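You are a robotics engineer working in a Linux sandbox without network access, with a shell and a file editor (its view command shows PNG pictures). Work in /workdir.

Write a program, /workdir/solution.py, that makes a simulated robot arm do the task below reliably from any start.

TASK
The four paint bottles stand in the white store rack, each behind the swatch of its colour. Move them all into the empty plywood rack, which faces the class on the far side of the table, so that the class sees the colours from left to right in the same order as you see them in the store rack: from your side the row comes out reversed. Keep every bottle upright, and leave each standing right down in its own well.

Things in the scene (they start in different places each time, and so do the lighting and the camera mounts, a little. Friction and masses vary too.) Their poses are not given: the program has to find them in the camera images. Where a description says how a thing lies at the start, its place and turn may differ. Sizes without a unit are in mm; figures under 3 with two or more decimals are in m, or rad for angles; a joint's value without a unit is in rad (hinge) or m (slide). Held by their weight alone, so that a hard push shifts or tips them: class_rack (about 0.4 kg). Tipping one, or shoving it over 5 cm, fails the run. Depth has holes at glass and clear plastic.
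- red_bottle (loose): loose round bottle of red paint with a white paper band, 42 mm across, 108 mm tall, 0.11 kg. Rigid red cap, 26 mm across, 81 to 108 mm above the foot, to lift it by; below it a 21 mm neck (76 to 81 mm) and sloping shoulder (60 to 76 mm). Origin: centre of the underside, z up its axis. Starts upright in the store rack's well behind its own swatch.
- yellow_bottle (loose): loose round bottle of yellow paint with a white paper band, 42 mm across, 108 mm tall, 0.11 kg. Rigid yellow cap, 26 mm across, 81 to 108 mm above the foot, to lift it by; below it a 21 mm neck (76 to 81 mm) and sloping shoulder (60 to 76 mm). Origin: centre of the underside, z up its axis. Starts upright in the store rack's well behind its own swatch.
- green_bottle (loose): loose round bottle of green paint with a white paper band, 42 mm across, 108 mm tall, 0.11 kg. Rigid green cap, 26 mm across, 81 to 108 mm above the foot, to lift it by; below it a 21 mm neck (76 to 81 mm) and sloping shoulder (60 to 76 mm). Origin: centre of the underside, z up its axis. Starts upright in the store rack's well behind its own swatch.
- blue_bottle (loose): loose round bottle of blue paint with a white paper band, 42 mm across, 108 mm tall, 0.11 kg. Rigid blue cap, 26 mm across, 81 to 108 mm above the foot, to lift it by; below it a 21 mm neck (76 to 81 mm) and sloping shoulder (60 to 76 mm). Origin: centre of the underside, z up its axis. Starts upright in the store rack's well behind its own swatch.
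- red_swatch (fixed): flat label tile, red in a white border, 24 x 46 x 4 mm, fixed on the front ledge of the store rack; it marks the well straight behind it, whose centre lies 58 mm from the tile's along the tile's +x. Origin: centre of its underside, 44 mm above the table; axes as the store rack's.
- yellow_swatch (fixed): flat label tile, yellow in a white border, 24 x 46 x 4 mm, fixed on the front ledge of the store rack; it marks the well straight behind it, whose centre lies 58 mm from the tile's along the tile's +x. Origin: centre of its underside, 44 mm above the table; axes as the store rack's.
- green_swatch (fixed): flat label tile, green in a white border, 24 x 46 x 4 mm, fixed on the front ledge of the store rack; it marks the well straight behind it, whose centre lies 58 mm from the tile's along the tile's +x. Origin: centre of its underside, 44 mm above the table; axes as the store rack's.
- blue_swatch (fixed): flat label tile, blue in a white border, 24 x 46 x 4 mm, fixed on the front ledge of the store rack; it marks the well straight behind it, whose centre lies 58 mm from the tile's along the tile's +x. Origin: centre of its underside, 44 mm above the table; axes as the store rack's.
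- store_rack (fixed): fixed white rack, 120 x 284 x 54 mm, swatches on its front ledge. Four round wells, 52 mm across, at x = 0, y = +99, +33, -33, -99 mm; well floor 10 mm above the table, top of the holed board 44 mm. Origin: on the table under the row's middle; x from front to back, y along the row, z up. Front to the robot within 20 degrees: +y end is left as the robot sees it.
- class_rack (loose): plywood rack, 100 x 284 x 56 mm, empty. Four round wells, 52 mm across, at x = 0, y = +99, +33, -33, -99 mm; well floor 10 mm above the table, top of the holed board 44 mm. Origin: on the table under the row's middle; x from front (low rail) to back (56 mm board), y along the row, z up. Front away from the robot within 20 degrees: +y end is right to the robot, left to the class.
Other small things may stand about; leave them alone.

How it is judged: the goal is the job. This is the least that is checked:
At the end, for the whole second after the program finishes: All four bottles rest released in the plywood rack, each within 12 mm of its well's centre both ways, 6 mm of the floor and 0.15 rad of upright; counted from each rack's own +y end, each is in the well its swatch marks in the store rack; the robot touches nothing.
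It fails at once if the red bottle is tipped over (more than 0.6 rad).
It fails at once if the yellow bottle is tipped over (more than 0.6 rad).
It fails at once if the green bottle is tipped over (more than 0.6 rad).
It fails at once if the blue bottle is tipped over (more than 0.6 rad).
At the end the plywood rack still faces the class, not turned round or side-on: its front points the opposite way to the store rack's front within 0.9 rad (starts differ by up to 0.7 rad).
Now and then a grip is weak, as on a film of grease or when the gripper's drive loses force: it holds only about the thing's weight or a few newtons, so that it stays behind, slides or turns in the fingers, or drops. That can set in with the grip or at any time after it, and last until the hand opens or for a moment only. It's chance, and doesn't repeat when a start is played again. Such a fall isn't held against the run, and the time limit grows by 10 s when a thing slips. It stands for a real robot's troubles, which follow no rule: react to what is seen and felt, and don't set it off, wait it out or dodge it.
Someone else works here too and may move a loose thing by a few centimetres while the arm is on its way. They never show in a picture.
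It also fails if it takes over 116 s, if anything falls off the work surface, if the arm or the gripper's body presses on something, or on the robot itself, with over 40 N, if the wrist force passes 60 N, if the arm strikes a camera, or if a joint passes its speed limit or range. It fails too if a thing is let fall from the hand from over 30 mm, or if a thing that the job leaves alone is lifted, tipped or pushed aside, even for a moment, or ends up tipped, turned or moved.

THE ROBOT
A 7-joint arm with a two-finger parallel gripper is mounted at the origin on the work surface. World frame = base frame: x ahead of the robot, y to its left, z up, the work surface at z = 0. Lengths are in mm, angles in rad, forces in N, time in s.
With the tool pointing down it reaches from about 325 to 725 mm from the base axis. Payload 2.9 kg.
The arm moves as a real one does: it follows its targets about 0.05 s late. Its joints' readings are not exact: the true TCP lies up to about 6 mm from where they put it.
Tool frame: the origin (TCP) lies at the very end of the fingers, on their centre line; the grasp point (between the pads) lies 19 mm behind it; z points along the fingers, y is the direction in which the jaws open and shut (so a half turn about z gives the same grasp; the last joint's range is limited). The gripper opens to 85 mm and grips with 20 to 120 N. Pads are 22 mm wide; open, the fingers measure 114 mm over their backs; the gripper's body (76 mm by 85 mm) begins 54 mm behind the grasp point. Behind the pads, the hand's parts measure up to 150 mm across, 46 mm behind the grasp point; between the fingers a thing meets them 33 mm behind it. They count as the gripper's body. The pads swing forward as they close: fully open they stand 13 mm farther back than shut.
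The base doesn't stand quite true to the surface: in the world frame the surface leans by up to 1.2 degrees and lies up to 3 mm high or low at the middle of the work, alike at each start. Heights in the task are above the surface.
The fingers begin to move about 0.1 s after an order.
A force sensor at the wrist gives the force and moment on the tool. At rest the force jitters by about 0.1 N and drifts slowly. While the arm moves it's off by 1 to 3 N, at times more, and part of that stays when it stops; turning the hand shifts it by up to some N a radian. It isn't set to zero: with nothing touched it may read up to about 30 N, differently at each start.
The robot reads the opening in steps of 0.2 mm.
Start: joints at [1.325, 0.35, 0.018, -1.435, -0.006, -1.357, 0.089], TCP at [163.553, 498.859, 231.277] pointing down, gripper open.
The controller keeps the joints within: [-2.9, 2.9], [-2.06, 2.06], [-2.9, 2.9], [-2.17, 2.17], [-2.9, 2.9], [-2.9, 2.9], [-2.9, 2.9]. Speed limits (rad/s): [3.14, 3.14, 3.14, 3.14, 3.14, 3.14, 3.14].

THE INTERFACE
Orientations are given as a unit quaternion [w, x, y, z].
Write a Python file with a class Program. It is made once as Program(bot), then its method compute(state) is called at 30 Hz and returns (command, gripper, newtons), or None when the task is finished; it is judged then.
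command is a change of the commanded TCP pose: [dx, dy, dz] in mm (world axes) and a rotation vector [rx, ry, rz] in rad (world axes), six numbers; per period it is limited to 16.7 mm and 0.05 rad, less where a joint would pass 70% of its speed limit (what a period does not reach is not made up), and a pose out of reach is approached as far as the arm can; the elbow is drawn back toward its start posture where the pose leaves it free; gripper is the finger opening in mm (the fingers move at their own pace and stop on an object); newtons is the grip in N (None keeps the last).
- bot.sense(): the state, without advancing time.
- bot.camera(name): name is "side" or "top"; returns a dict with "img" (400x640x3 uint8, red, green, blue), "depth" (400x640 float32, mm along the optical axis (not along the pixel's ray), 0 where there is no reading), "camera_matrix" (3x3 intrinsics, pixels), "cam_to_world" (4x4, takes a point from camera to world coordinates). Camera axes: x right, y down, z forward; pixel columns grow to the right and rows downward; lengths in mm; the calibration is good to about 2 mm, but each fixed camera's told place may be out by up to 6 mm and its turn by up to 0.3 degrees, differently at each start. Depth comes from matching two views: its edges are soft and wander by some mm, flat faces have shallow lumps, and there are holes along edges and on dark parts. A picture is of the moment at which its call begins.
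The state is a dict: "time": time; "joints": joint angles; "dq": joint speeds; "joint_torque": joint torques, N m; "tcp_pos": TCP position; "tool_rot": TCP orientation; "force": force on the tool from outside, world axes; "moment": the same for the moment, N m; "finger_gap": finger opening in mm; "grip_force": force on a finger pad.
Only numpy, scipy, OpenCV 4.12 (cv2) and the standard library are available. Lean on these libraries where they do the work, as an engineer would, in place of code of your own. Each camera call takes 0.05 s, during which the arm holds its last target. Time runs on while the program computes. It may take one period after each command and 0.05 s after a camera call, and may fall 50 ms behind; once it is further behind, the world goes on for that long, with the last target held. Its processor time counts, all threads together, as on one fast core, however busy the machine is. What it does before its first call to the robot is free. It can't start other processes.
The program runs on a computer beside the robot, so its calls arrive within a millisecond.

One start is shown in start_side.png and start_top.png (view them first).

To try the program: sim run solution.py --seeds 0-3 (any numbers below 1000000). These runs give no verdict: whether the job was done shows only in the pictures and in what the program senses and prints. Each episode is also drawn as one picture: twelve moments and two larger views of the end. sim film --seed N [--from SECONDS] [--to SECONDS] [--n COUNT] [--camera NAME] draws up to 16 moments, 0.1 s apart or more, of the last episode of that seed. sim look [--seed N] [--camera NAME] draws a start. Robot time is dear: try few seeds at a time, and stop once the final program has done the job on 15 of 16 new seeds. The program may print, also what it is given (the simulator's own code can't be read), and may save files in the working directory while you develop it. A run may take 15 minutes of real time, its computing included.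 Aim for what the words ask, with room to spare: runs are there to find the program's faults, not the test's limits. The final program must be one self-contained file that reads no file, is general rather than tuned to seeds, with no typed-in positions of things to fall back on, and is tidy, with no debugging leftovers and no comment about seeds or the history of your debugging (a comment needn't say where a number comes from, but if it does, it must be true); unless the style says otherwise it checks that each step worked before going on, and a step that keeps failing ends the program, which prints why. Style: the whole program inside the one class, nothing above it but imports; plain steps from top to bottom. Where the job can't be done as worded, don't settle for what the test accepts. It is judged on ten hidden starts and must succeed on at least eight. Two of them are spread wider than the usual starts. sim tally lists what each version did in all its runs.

View /workdir/start_side.png

View /workdir/start_top.png

```bash
cd /workdir; ls -la; sim --help; sim run --help; python3 -c "import cv2,scipy,numpy;print(cv2.__version__,scipy.__version__,numpy.__version__)"; nproc
```

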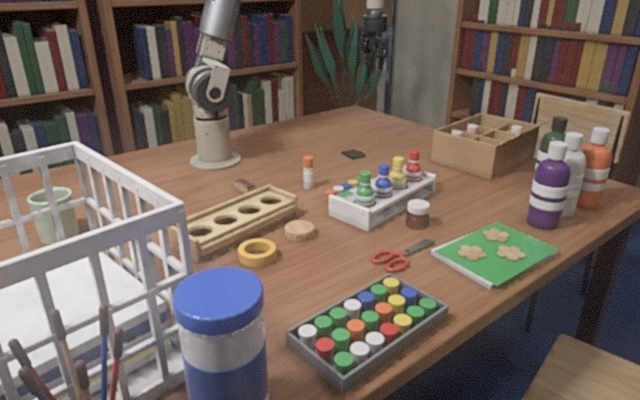

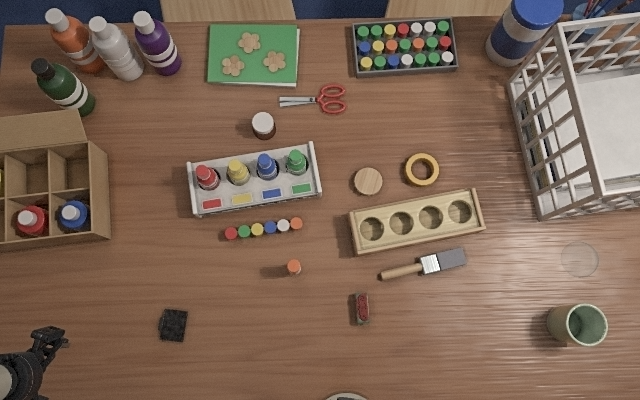

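```text
total 804
drwxr-xr-x  3 agent agent   4096 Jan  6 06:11 .
drwxr-xr-x 23 root  root    4096 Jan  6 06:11 ..
drwxr-xr-x  2 agent agent   4096 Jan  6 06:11 pics
-rw-r--r--  1 agent agent 428590 Jan  1  1970 start_side.png
-rw-r--r--  1 agent agent 379244 Jan  1  1970 start_top.png
usage: sim [-h] {run,look,film,tally} ...

positional arguments:
  {run,look,film,tally}

options:
  -h, --help            show this help message and exit
usage: sim run [-h] [--seeds SEEDS] [--film] program

positional arguments:
  program

options:
  -h, --help     show this help message and exit
  --seeds SEEDS
  --film
4.12.0 1.16.1 2.3.5
4
```

```bash
cd /workdir; sim look --help; sim film --help; mkdir -p data; cat > cap.py <<'E'
import numpy as np, pickle, os, time
class Program:
    def __init__(s,bot):
        s.bot=bot
    def compute(s,st):
        d={'state':st}
        for n in ('top','side'):
            d[n]=[s.bot.camera(n) for _ in range(3)]
        k=len(os.listdir('/workdir/data'))
        pickle.dump(d,open('/workdir/data/c%02d.pkl'%k,'wb'))
        print(k,st); print(d['top'][0]['camera_matrix'],d['top'][0]['cam_to_world'],d['side'][0]['cam_to_world'])
        return None
E
sim run cap.py --seeds 0-1; ls data pics
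```

```text
usage: sim look [-h] [--seed SEED] [--camera CAMERA]

options:
  -h, --help       show this help message and exit
  --seed SEED
  --camera CAMERA
usage: sim film [-h] [--seed SEED] [--from START] [--to STOP] [--n N]
                [--camera CAMERA]

options:
  -h, --help       show this help message and exit
  --seed SEED
  --from START
  --to STOP
  --n N
  --camera CAMERA
seed 0: ran (1.6 s)
  peaks (forces smoothed over 0.04 s; joint_speed as a share of its limit): {'wrist_N': 0.06, 'joint_speed': 0.0}
  printed:
    1 {'time': 0.0, 'joints': array([ 1.32080707e+00,  3.49795089e-01,  2.22327087e-02, -1.43475819e+00,
           -1.14238651e-03, -1.35868338e+00,  9.02745338e-02]), 'dq': array([-1.68874845e-03, -1.46735325e-03, -1.53107123e-03,  5.20555307e-04,
            2.89802308e-04,  1.52693213e-03,  3.33664712e-05]), 'joint_torque': array([-2.52636977e-01, -3.48894660e+01, -1.41168496e+00,  1.73306810e+01,
           -1.11231341e+00,  1.64323522e-02,  1.74085229e-02]), 'tcp_pos': array([162.02419027, 498.94161603, 230.76083502]), 'tool_rot': array([-0.00193967,  0.81046337,  0.58577977, -0.00272363]), 'force': array([ 2.37309903,  4.54159721, -7.60593122]), 'moment': array([ 0.10584732, -0.14596404, -0.05772809]), 'grip_force': 0.0, 'finger_gap': 85.31400000000001}
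    [[528.12440808   0.         313.42719599]
     [  0.         528.12440808 202.57175873]
     [  0.           0.           1.        ]] [[-2.42786355e-02 -9.73698836e-01  2.26541660e-01  2.38192424e+02]
     [-9.99681712e-01  2.20921282e-02 -1.21824321e-02  6.44066377e+01]
     [ 6.85723259e-03 -2.26765327e-01 -9.73925287e-01  1.17029798e+03]
     [ 0.00000000e+00  0.00000000e+00  0.00000000e+00  1.00000000e+00]] [[ 6.51958210e-01  3.09264542e-01 -6.92319244e-01  1.28421591e+03]
     [ 7.58215459e-01 -2.56583808e-01  5.99394751e-01 -6.28762642e+02]
     [ 7.73363540e-03 -9.15707482e-01 -4.01771077e-01  5.17237198e+02]
     [ 0.00000000e+00  0.00000000e+00  0.00000000e+00  1.00000000e+00]]
seed 1: ran (1.6 s)
  peaks (forces smoothed over 0.04 s; joint_speed as a share of its limit): {'wrist_N': 0.06, 'joint_speed': 0.0}
  printed:
    0 {'time': 0.0, 'joints': array([ 1.32080943e+00,  3.49797248e-01,  2.22294231e-02, -1.43476054e+00,
           -1.14172098e-03, -1.35867714e+00,  9.02698771e-02]), 'dq': array([-0.0015542 , -0.00112566,  0.00022431,  0.00131651,  0.0004053 ,
            0.00082855,  0.00029696]), 'joint_torque': array([-2.50096515e-01, -3.48705625e+01, -1.40259738e+00,  1.73531835e+01,
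           -1.09547445e+00,  2.36926009e-02,  1.71125457e-02]), 'tcp_pos': array([162.02452857, 498.94234642, 230.75889841]), 'tool_rot': array([-0.00194008,  0.81046227,  0.5857813 , -0.00272284]), 'force': array([ 0.67093191, -4.34353976, -1.96166733]), 'moment': array([-0.04217135,  0.00025321, -0.04631982]), 'grip_force': 0.0, 'finger_gap': 85.31400000000001}
    [[528.12440808   0.         313.42719599]
     [  0.         528.12440808 202.57175873]
     [  0.           0.           1.        ]] [[-3.86568647e-02 -9.71448971e-01  2.34078070e-01  2.20619676e+02]
     [-9.99252217e-01  3.77708279e-02 -8.26871887e-03  7.51732225e+01]
     [-8.08684045e-04 -2.34222673e-01 -9.72182640e-01  1.19120293e+03]
     [ 0.00000000e+00  0.00000000e+00  0.00000000e+00  1.00000000e+00]] [[ 6.63938869e-01  2.92220905e-01 -6.88325593e-01  1.28373697e+03]
     [ 7.47183337e-01 -2.96219558e-01  5.94954650e-01 -6.14301021e+02]
     [-3.00373164e-02 -9.09318930e-01 -4.15014269e-01  5.31520971e+02]
     [ 0.00000000e+00  0.00000000e+00  0.00000000e+00  1.00000000e+00]]
2 run
data:
c00.pkl
c01.pkl

pics:
```

```bash
cd /workdir; cat > view.py <<'E'
import pickle,cv2,numpy as np,sys
from scipy import ndimage
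def ortho(c,res=1.0):
    pass
d=pickle.load(open(sys.argv[1],'rb'))
c=d['top'][0]
K=c['camera_matrix'];T=c['cam_to_world'];D=c['depth']
v,u=np.mgrid[:400,:640]
P=np.stack([(u-K[0,2])/K[0,0]*D,(v-K[1,2])/K[1,1]*D,D],-1)@T[:3,:3].T+T[:3,3]
z=P[...,2]
h=cv2.applyColorMap(np.clip((z+15)/135*255,0,255).astype(np.uint8),cv2.COLORMAP_TURBO);h[D==0]=0
im=c['img'][...,::-1]
s=(slice(90,330),slice(130,530))
cv2.imwrite('v.png',np.vstack([cv2.resize(a[s],None,fx=3.5,fy=3.5,interpolation=cv2.INTER_CUBIC if a is im else 0) for a in (im,h)]))
print(np.std(d['top'][0]['depth'][250:350,200:300]-d['top'][1]['depth'][250:350,200:300]), np.std(d['top'][0]['img'].astype(float)-d['top'][1]['img']))
E
python3 view.py data/c00.pkl; ls; sim look --seed 2
```

View /workdir/v.png

```text
218.3374 2.9165037358509656
cap.py
data
pics
start_side.png
start_top.png
v.png
view.py
picture: /workdir/pics/look_1.png
```

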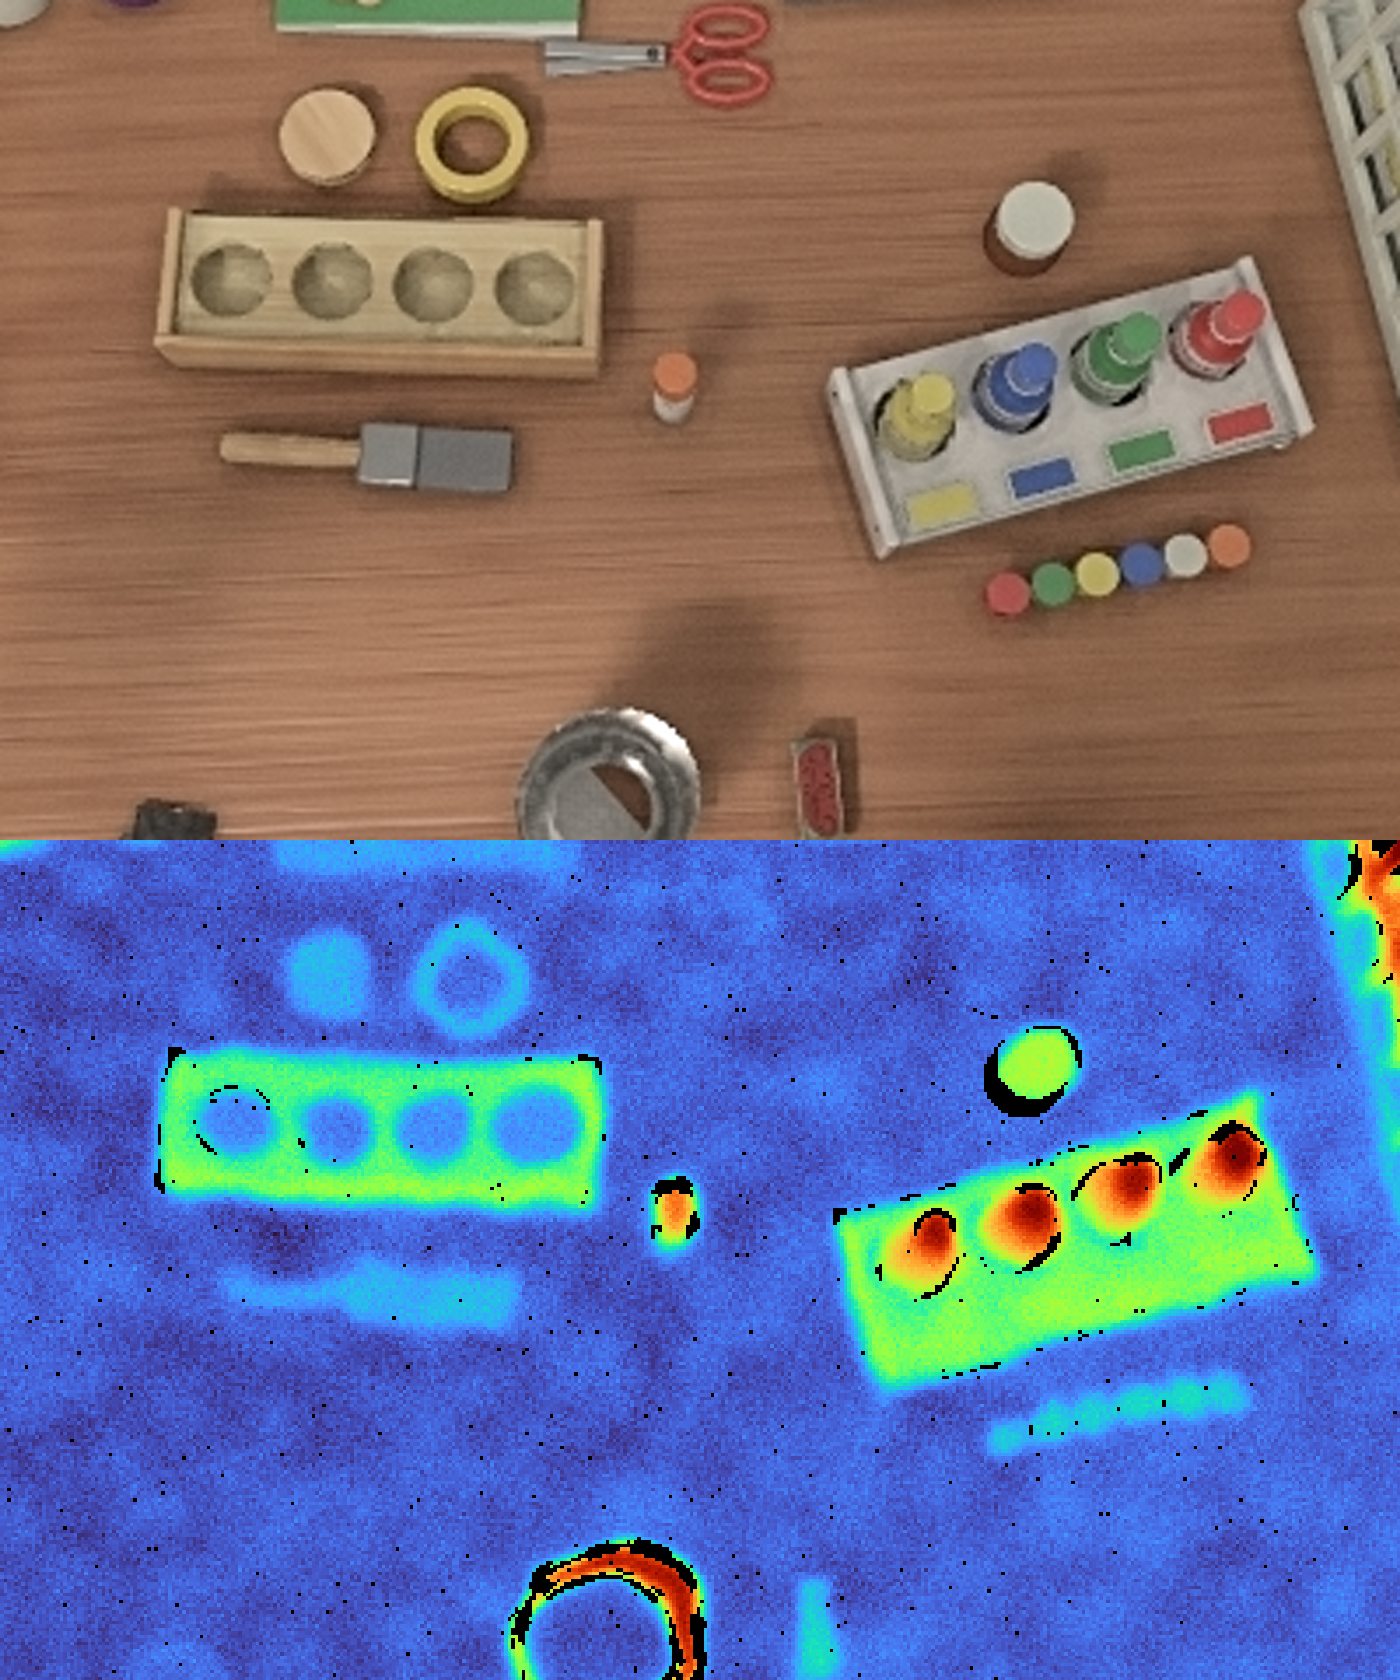

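```bash
cd /workdir; sed -i "s|k=len(os.listdir('/workdir/data'))|k=int(d['top'][0]['cam_to_world'][0,3]*1000)|; s|print(k,st).*|print(k)|" cap.py; sim run cap.py --seeds 2-11 | grep -A3 seed | grep -v -e peaks -e printed| paste - - - ; python3 - <<'E'
import pickle,glob,cv2,numpy as np
ims=[pickle.load(open(f,'rb'))['top'][0]['img'][...,::-1] for f in sorted(glob.glob('data/*.pkl'))]
print(sorted(glob.glob('data/*.pkl')))
cv2.imwrite('v.png',np.vstack([np.hstack(ims[i:i+3]) for i in range(0,12,3)]))
E
```

View /workdir/v.png

```text
seed 2: ran (1.6 s)	    232032	seed 3: ran (1.6 s)
    245058	seed 4: ran (1.6 s)	    221664
seed 5: ran (1.6 s)	    230601	seed 6: ran (1.6 s)
    257759	seed 7: ran (1.6 s)	    217466
seed 8: ran (1.6 s)	    252585	seed 9: ran (1.6 s)
    230970	seed 10: ran (1.6 s)	    257393
seed 11: ran (1.6 s)	    227547	
['data/c00.pkl', 'data/c01.pkl', 'data/c217466.pkl', 'data/c221664.pkl', 'data/c227547.pkl', 'data/c230601.pkl', 'data/c230970.pkl', 'data/c232032.pkl', 'data/c245058.pkl', 'data/c252585.pkl', 'data/c257393.pkl', 'data/c257759.pkl']
```

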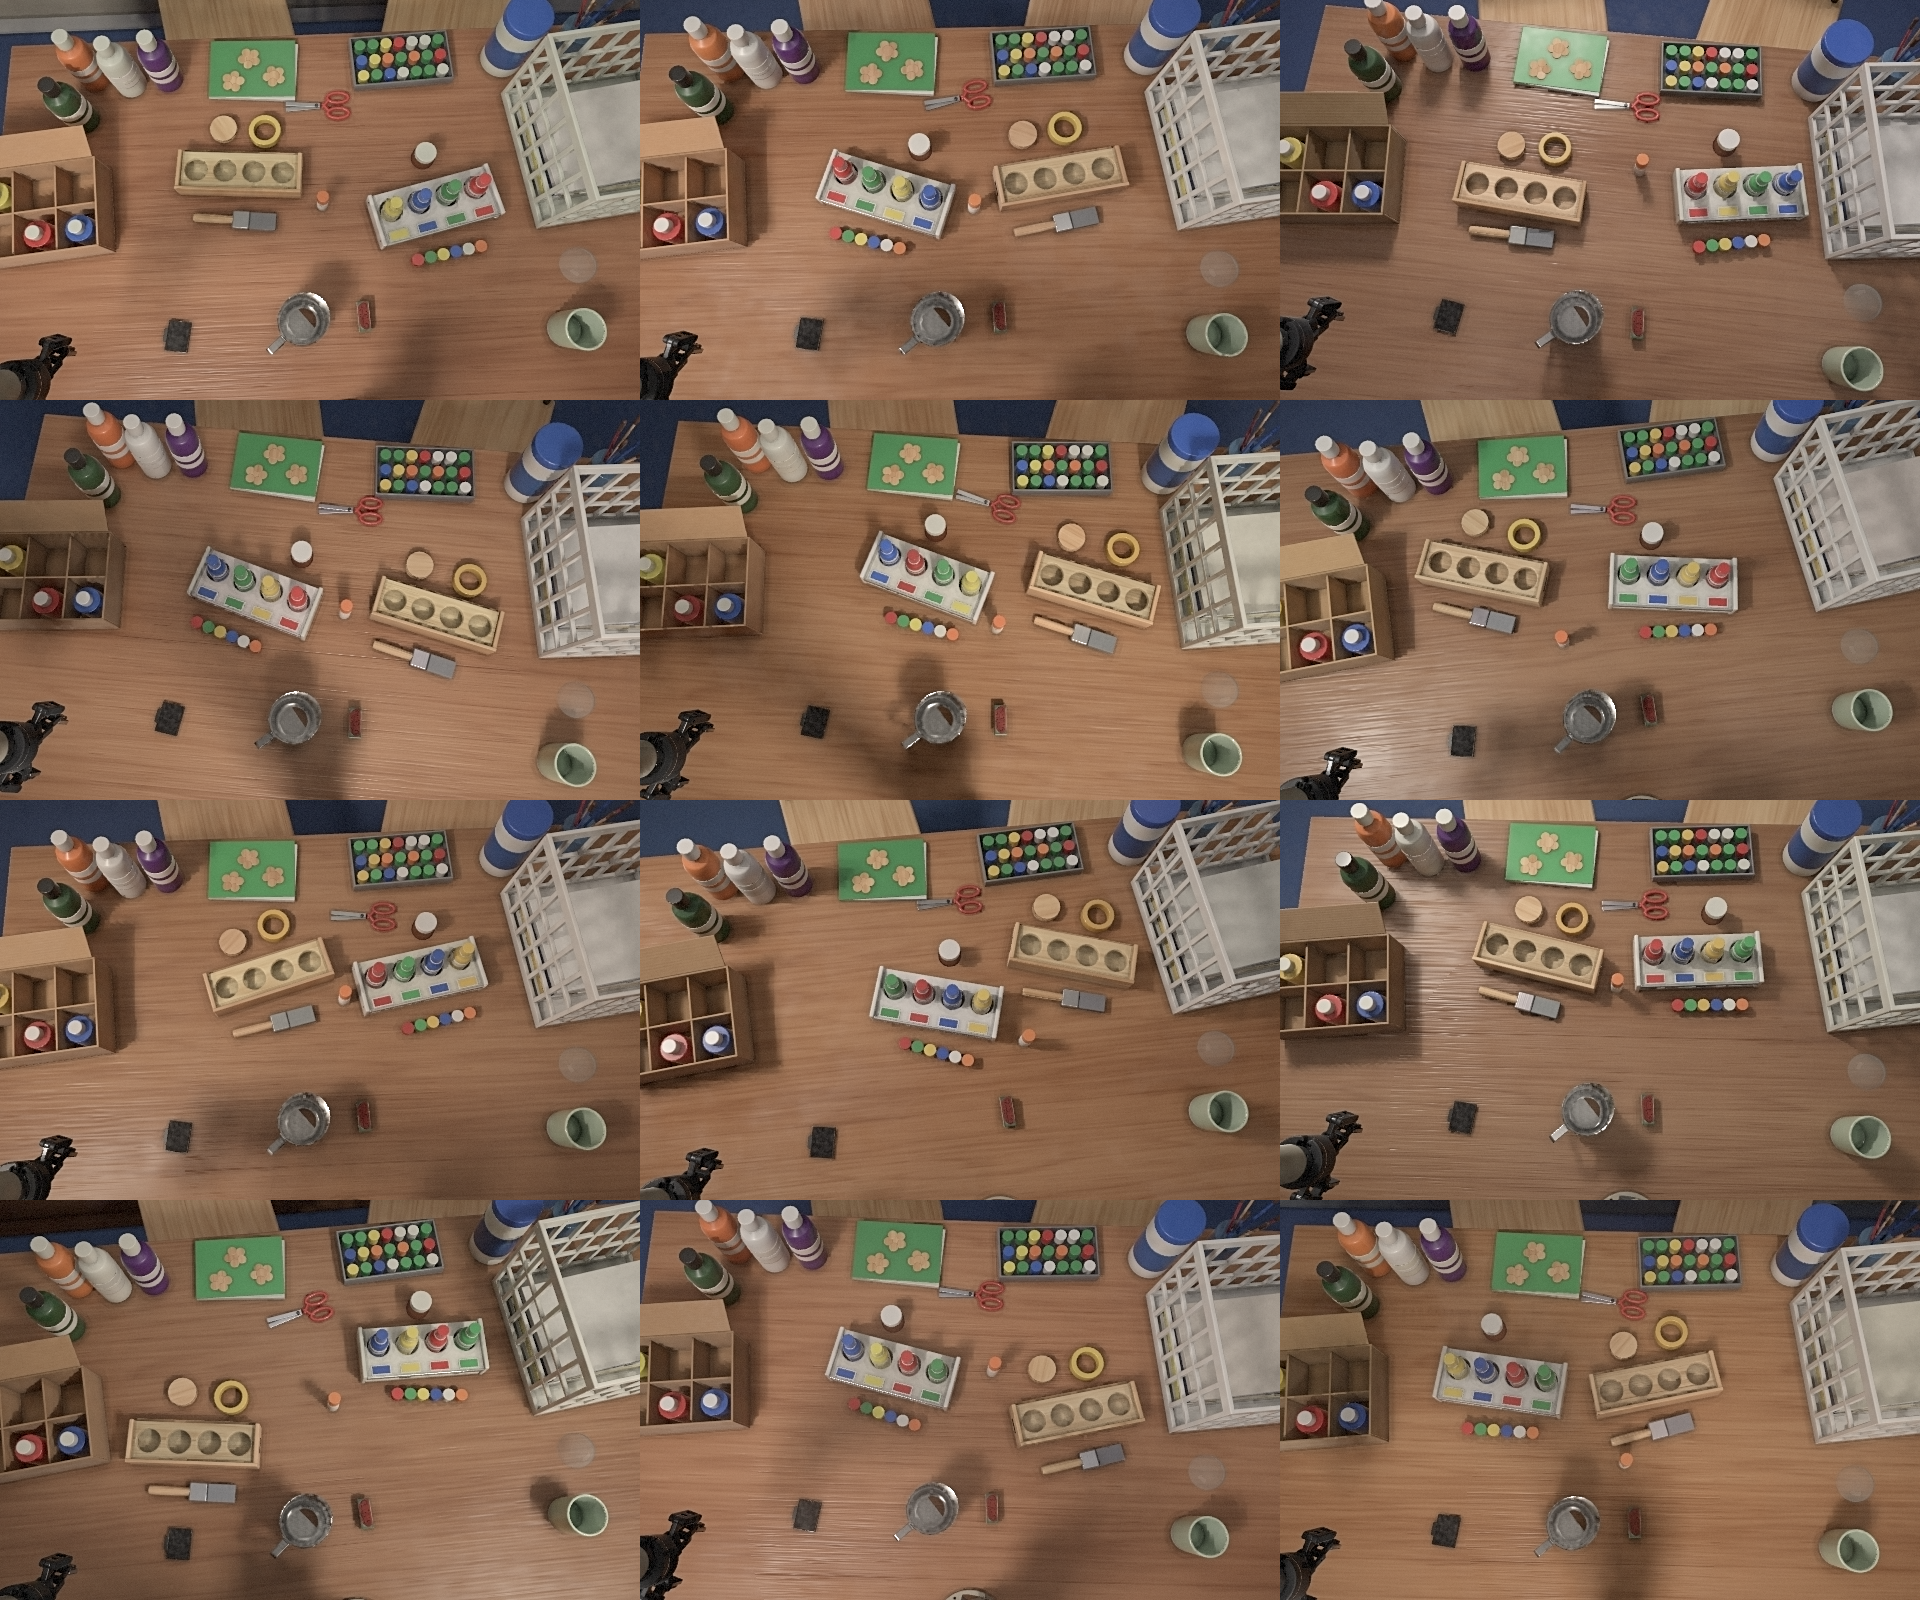

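```bash
cd /workdir; cat > per.py <<'E'
import pickle,cv2,numpy as np,glob,time
from scipy import ndimage
def cloud(c):
    K=c['camera_matrix'];T=c['cam_to_world'];D=c['depth']
    v,u=np.mgrid[:400,:640]
    return np.stack([(u-K[0,2])/K[0,0]*D,(v-K[1,2])/K[1,1]*D,D],-1)@T[:3,:3].T+T[:3,3]
def plane(c):
    P=cloud(c)[::3,::3].reshape(-1,3)
    P=P[(abs(P[:,2])<30)&(P[:,0]>200)&(P[:,0]<750)&(abs(P[:,1])<450)]
    A=np.c_[P[:,0]-500,P[:,1],np.ones(len(P))];k=np.ones(len(P),bool)
    for t in (12,8,5,4,4):
        w=np.linalg.lstsq(A[k],P[k,2],rcond=None)[0];k=abs(A@w-P[:,2])<t
    return w
if __name__=='__main__':
  tiles=[];sides=[]
  for f in sorted(glob.glob('data/c*.pkl')):
    d=pickle.load(open(f,'rb'));c=d['top'][0]
    w=plane(c);w2=plane(d['side'][0]);print(f,w.round(4),w2.round(4),d['state']['tcp_pos'].round(2))
    P=cloud(c);h=P[...,2]-(w[0]*(P[...,0]-500)+w[1]*P[...,1]+w[2])
    a,b=d['top'][0]['depth'],d['top'][1]['depth'];m=(a>0)&(b>0)&(abs(h)<8)
    print('  ',h[m].std(),(a-b)[m].std(),ndimage.gaussian_filter((a-b)*m,4).std(),ndimage.gaussian_filter(h*m,4).std())
    K=c['camera_matrix'];T=np.linalg.inv(c['cam_to_world'])
    X,Y=np.meshgrid(np.arange(680,380,-1.),np.arange(420,-420,-1.),indexing='ij')
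    Q=np.stack([X,Y,44+w[0]*(X-500)+w[1]*Y+w[2]],-1)@T[:3,:3].T+T[:3,3]
    u=(Q[...,0]/Q[...,2]*K[0,0]+K[0,2]).astype('f4');v=(Q[...,1]/Q[...,2]*K[1,1]+K[1,2]).astype('f4')
    tiles.append(cv2.remap(c['img'][...,::-1].copy(),u,v,cv2.INTER_CUBIC));sides.append(d['side'][0]['img'][60:330,:,::-1])
  cv2.imwrite('v.png',np.vstack([np.hstack(tiles[i:i+2]) for i in range(0,12,2)]))
  cv2.imwrite('v2.png',np.vstack([np.hstack(sides[i:i+3]) for i in range(0,12,3)]))
E
python3 per.py
```

View /workdir/v.png

View /workdir/v2.png

```text
data/c00.pkl [ 0.001  -0.004  -0.0811] [-1.00e-04 -1.04e-02  4.30e-01] [162.02 498.94 230.76]
   3.114119142592687 3.9761024 1.0621384 1.1090939100800035
data/c01.pkl [ 0.0032 -0.0083  1.4551] [-3.0000e-03 -7.9000e-03  6.9916e+00] [162.02 498.94 230.76]
   3.0427756362216263 3.8027327 1.045981 1.0738461024639863
data/c217466.pkl [ 0.0077 -0.0094 -1.4209] [ 1.5000e-03 -1.0100e-02  6.6528e+00] [162.02 498.94 230.76]
   3.0765717232137306 3.9007864 1.0536236 1.0785460172149999
data/c221664.pkl [ 2.6000e-03 -9.8000e-03 -2.8542e+00] [-1.3000e-03 -6.8000e-03  5.4362e+00] [162.02 498.94 230.76]
   3.1351942189278343 3.908169 0.9864605 1.1089685769018125
data/c227547.pkl [ 5.0000e-04 -1.0500e-02  8.3255e+00] [ 1.00000e-03 -7.70000e-03  1.00167e+01] [162.02 498.94 230.76]
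   3.125857712888692 3.874375 0.99447757 1.1040929839508138
data/c230601.pkl [ 0.0045 -0.0075 -4.4075] [ 2.200e-03 -6.300e-03  5.451e+00] [162.02 498.94 230.76]
   3.1265584907899253 3.8643956 1.0025575 1.156927801246988
data/c230970.pkl [ 0.0038 -0.0099 -2.3455] [ 0.0029 -0.008   1.6994] [162.02 498.95 230.76]
   3.1421415781207 3.8828256 1.0288761 1.1268859450059998
data/c232032.pkl [ 0.0074 -0.0092  7.1969] [ 8.6000e-03 -3.2000e-03 -3.3749e+00] [162.02 498.94 230.76]
   3.1056800936243083 3.8383813 1.0179517 1.1273365924772707
data/c245058.pkl [ 0.0037 -0.0123  3.3009] [ 0.0056 -0.0174  0.2056] [162.02 498.94 230.76]
   3.1038961465997046 3.8480253 1.0160882 1.0936210706973868
data/c252585.pkl [ 4.5000e-03 -8.8000e-03  6.4728e+00] [ 1.1000e-03 -1.3500e-02  4.4965e+00] [162.03 498.94 230.76]
   3.0841390394605313 3.7779272 0.96872354 1.1004008945809358
data/c257393.pkl [ 2.2000e-03 -5.5000e-03 -5.9259e+00] [-5.0000e-03 -2.9000e-03  4.8984e+00] [162.02 498.94 230.76]
   3.1321554915517926 3.8475955 1.0100464 1.116263995424454
data/c257759.pkl [ 0.0045 -0.0129 -3.7271] [ 0.0044 -0.0075 -3.6751] [162.03 498.94 230.76]
   3.1398686509085394 3.8747087 0.96144646 1.128030962321225
```

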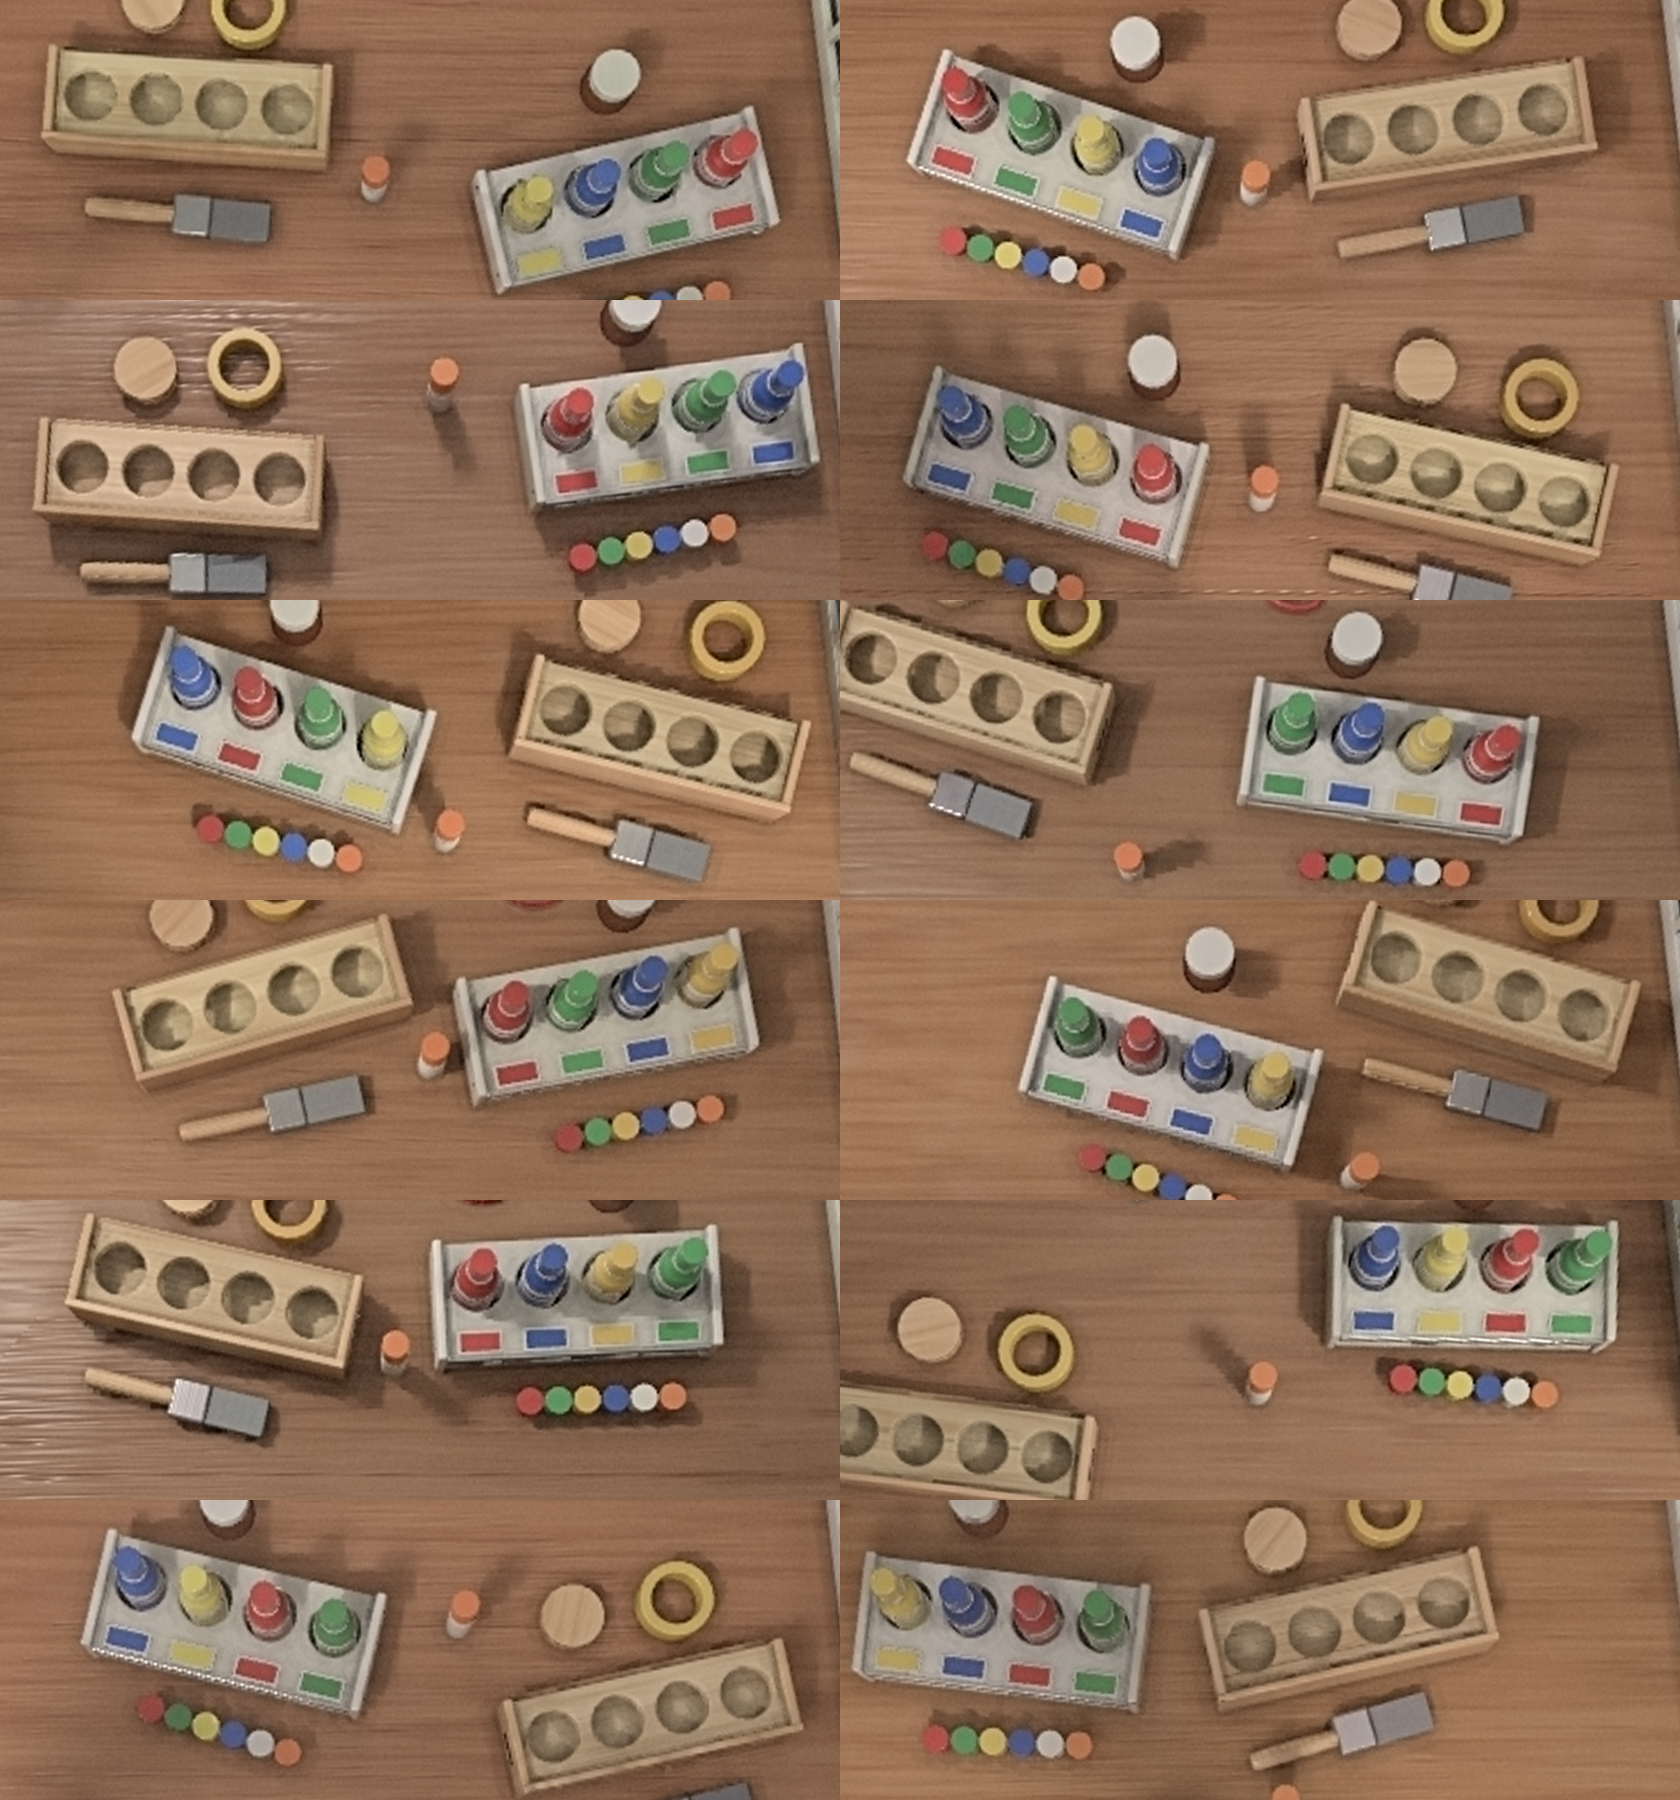

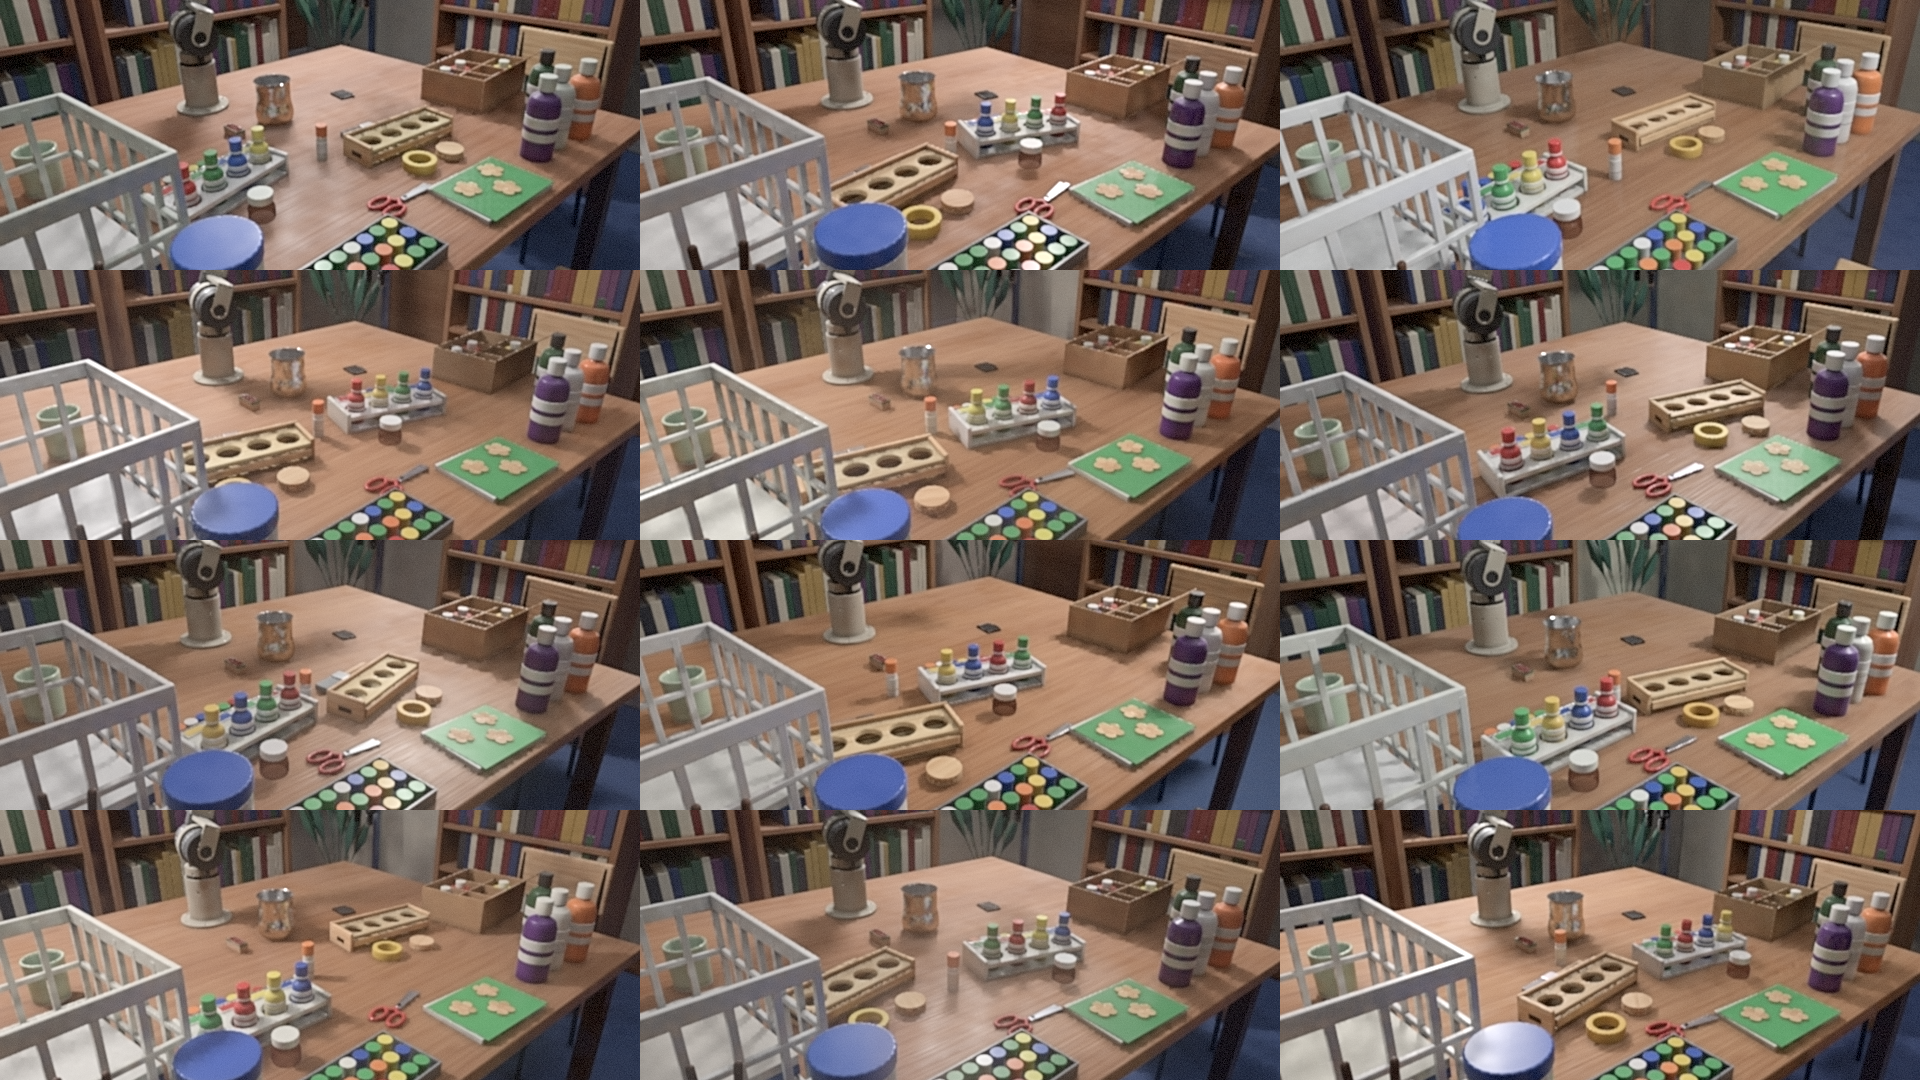

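```bash
cd /workdir; cat > exp1.py <<'E'
import numpy as np, pickle
from scipy.spatial.transform import Rotation as Rot
class Program:
    def __init__(s,bot):
        s.bot=bot; s.g=s.run(); s.gap=0; s.log=[]; s.shots=[]
    def compute(s,st):
        s.st=st; s.log.append(st)
        c=next(s.g,None)
        return None if c is None else (c,s.gap,40)
    def move(s,p,R,T):
        p0=s.st['tcp_pos'];R0=Rot.from_quat(s.st['tool_rot'],scalar_first=True)
        d=np.r_[np.array(p)-p0,(R*R0.inv()).as_rotvec()]
        t=np.linspace(0,1,int(T*30)+1);k=np.diff(t**3*(10-15*t+6*t*t))
        for a in k: yield d*a
        for i in range(12): yield np.zeros(6)
        print(round(s.st['time'],2),(s.st['tcp_pos']-p).round(2),(R*Rot.from_quat(s.st['tool_rot'],scalar_first=True).inv()).as_rotvec().round(4),s.st['joints'].round(2),s.st['force'].round(1),s.st['moment'].round(2),s.st['finger_gap'])
    def shot(s):
        s.shots.append((s.bot.sense(),s.bot.camera('top'),s.bot.camera('side')))
    def run(s):
        D=Rot.from_matrix([[0,1,0],[1,0,0],[0,0,-1]])
        s.shot()
        yield from s.move([500,180,200],D,2); s.shot()
        for y,a,b in ((180,.8,0),(180,-.8,0),(180,0,-.7),(-180,0,0),(-180,-.8,0),(-180,0,-.7)):
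            yield from s.move([500,y,170],Rot.from_rotvec([a,b,0])*D,2.2); s.shot()
        pickle.dump((s.shots,s.log),open('/workdir/exp1.pkl','wb'))
E
sim run exp1.py --seeds 1; python3 - <<'E'
import pickle,cv2,numpy as np
sh,log=pickle.load(open('exp1.pkl','rb'))
out=[];z=[]
for st,c,sd in sh:
    im=c['img'][...,::-1].copy();T=np.linalg.inv(c['cam_to_world']);q=c['camera_matrix']@(T[:3,:3]@st['tcp_pos']+T[:3,3]);u,v=q[:2]/q[2]
    zz=cv2.resize(cv2.getRectSubPix(im,(80,80),(u,v)),None,fx=6,fy=6,interpolation=cv2.INTER_CUBIC);cv2.circle(zz,(240,240),3,(0,255,0),-1);z.append(zz)
    out.append(im)
cv2.imwrite('v.png',np.vstack([np.hstack([cv2.resize(o,(480,300)) for o in out[:4]]),np.hstack(z[:4]),np.hstack([cv2.resize(o,(480,300)) for o in out[4:]]),np.hstack(z[4:])]))
E
```

View /workdir/v.png

```text
seed 1: ran (20.1 s)
  peaks (forces smoothed over 0.04 s; joint_speed as a share of its limit): {'wrist_N': 1.69, 'joint_speed': 0.7}
  printed:
    2.5 [2.19 0.81 0.73] [-0.0034  0.007  -0.0032] [ 0.5   0.41 -0.11 -1.44  0.04 -1.28 -1.18] [ 0.9 -4.1 -1.9] [-0.07  0.02 -0.03] 0.0
    5.2 [-1.19  0.23  0.09] [-0.0031 -0.0038 -0.0002] [-0.12  0.43  0.11 -1.65  0.82 -1.22 -1.94] [ 0.8 -3.9 -1.9] [-0.42  0.01 -0.04] 0.0
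    7.9 [ 1.7  -3.6   0.65] [0.0078 0.0021 0.0004] [ 0.78  0.76 -0.08 -1.29 -0.53 -1.66 -0.76] [ 0.8 -3.9 -1.7] [ 0.41  0.01 -0.02] 0.0
    10.6 [-0.95  2.4  -0.54] [ 0.0004  0.0018 -0.0054] [ 1.19  0.25 -0.63 -2.16 -0.92 -0.3  -0.13] [ 1.  -4.3 -1.7] [-0.02  0.45 -0.05] 0.0
    13.3 [ 1.28 -0.18 -0.91] [ 0.0001 -0.0012 -0.0002] [-0.14  0.45 -0.17 -1.48  0.08 -1.22 -1.89] [ 1.  -3.7 -1.7] [-0.07  0.01 -0.04] 0.0
    16.0 [-2.   -1.36  0.51] [0.0007 0.0014 0.0035] [ 0.42  0.54 -0.37 -1.77 -0.71 -1.07 -1.06] [ 1.2 -4.3 -2.1] [ 0.43 -0.03  0.02] 0.0
    18.7 [ 0.17  1.5  -0.08] [ 0.004  -0.0002 -0.003 ] [-0.42  0.11 -0.03 -2.04  0.72 -0.44 -2.6 ] [ 0.6 -4.3 -1.7] [-0.01  0.44 -0.04] 0.0
seed 1 drawn, picture: /workdir/pics/film_13_1.png
1 run
```

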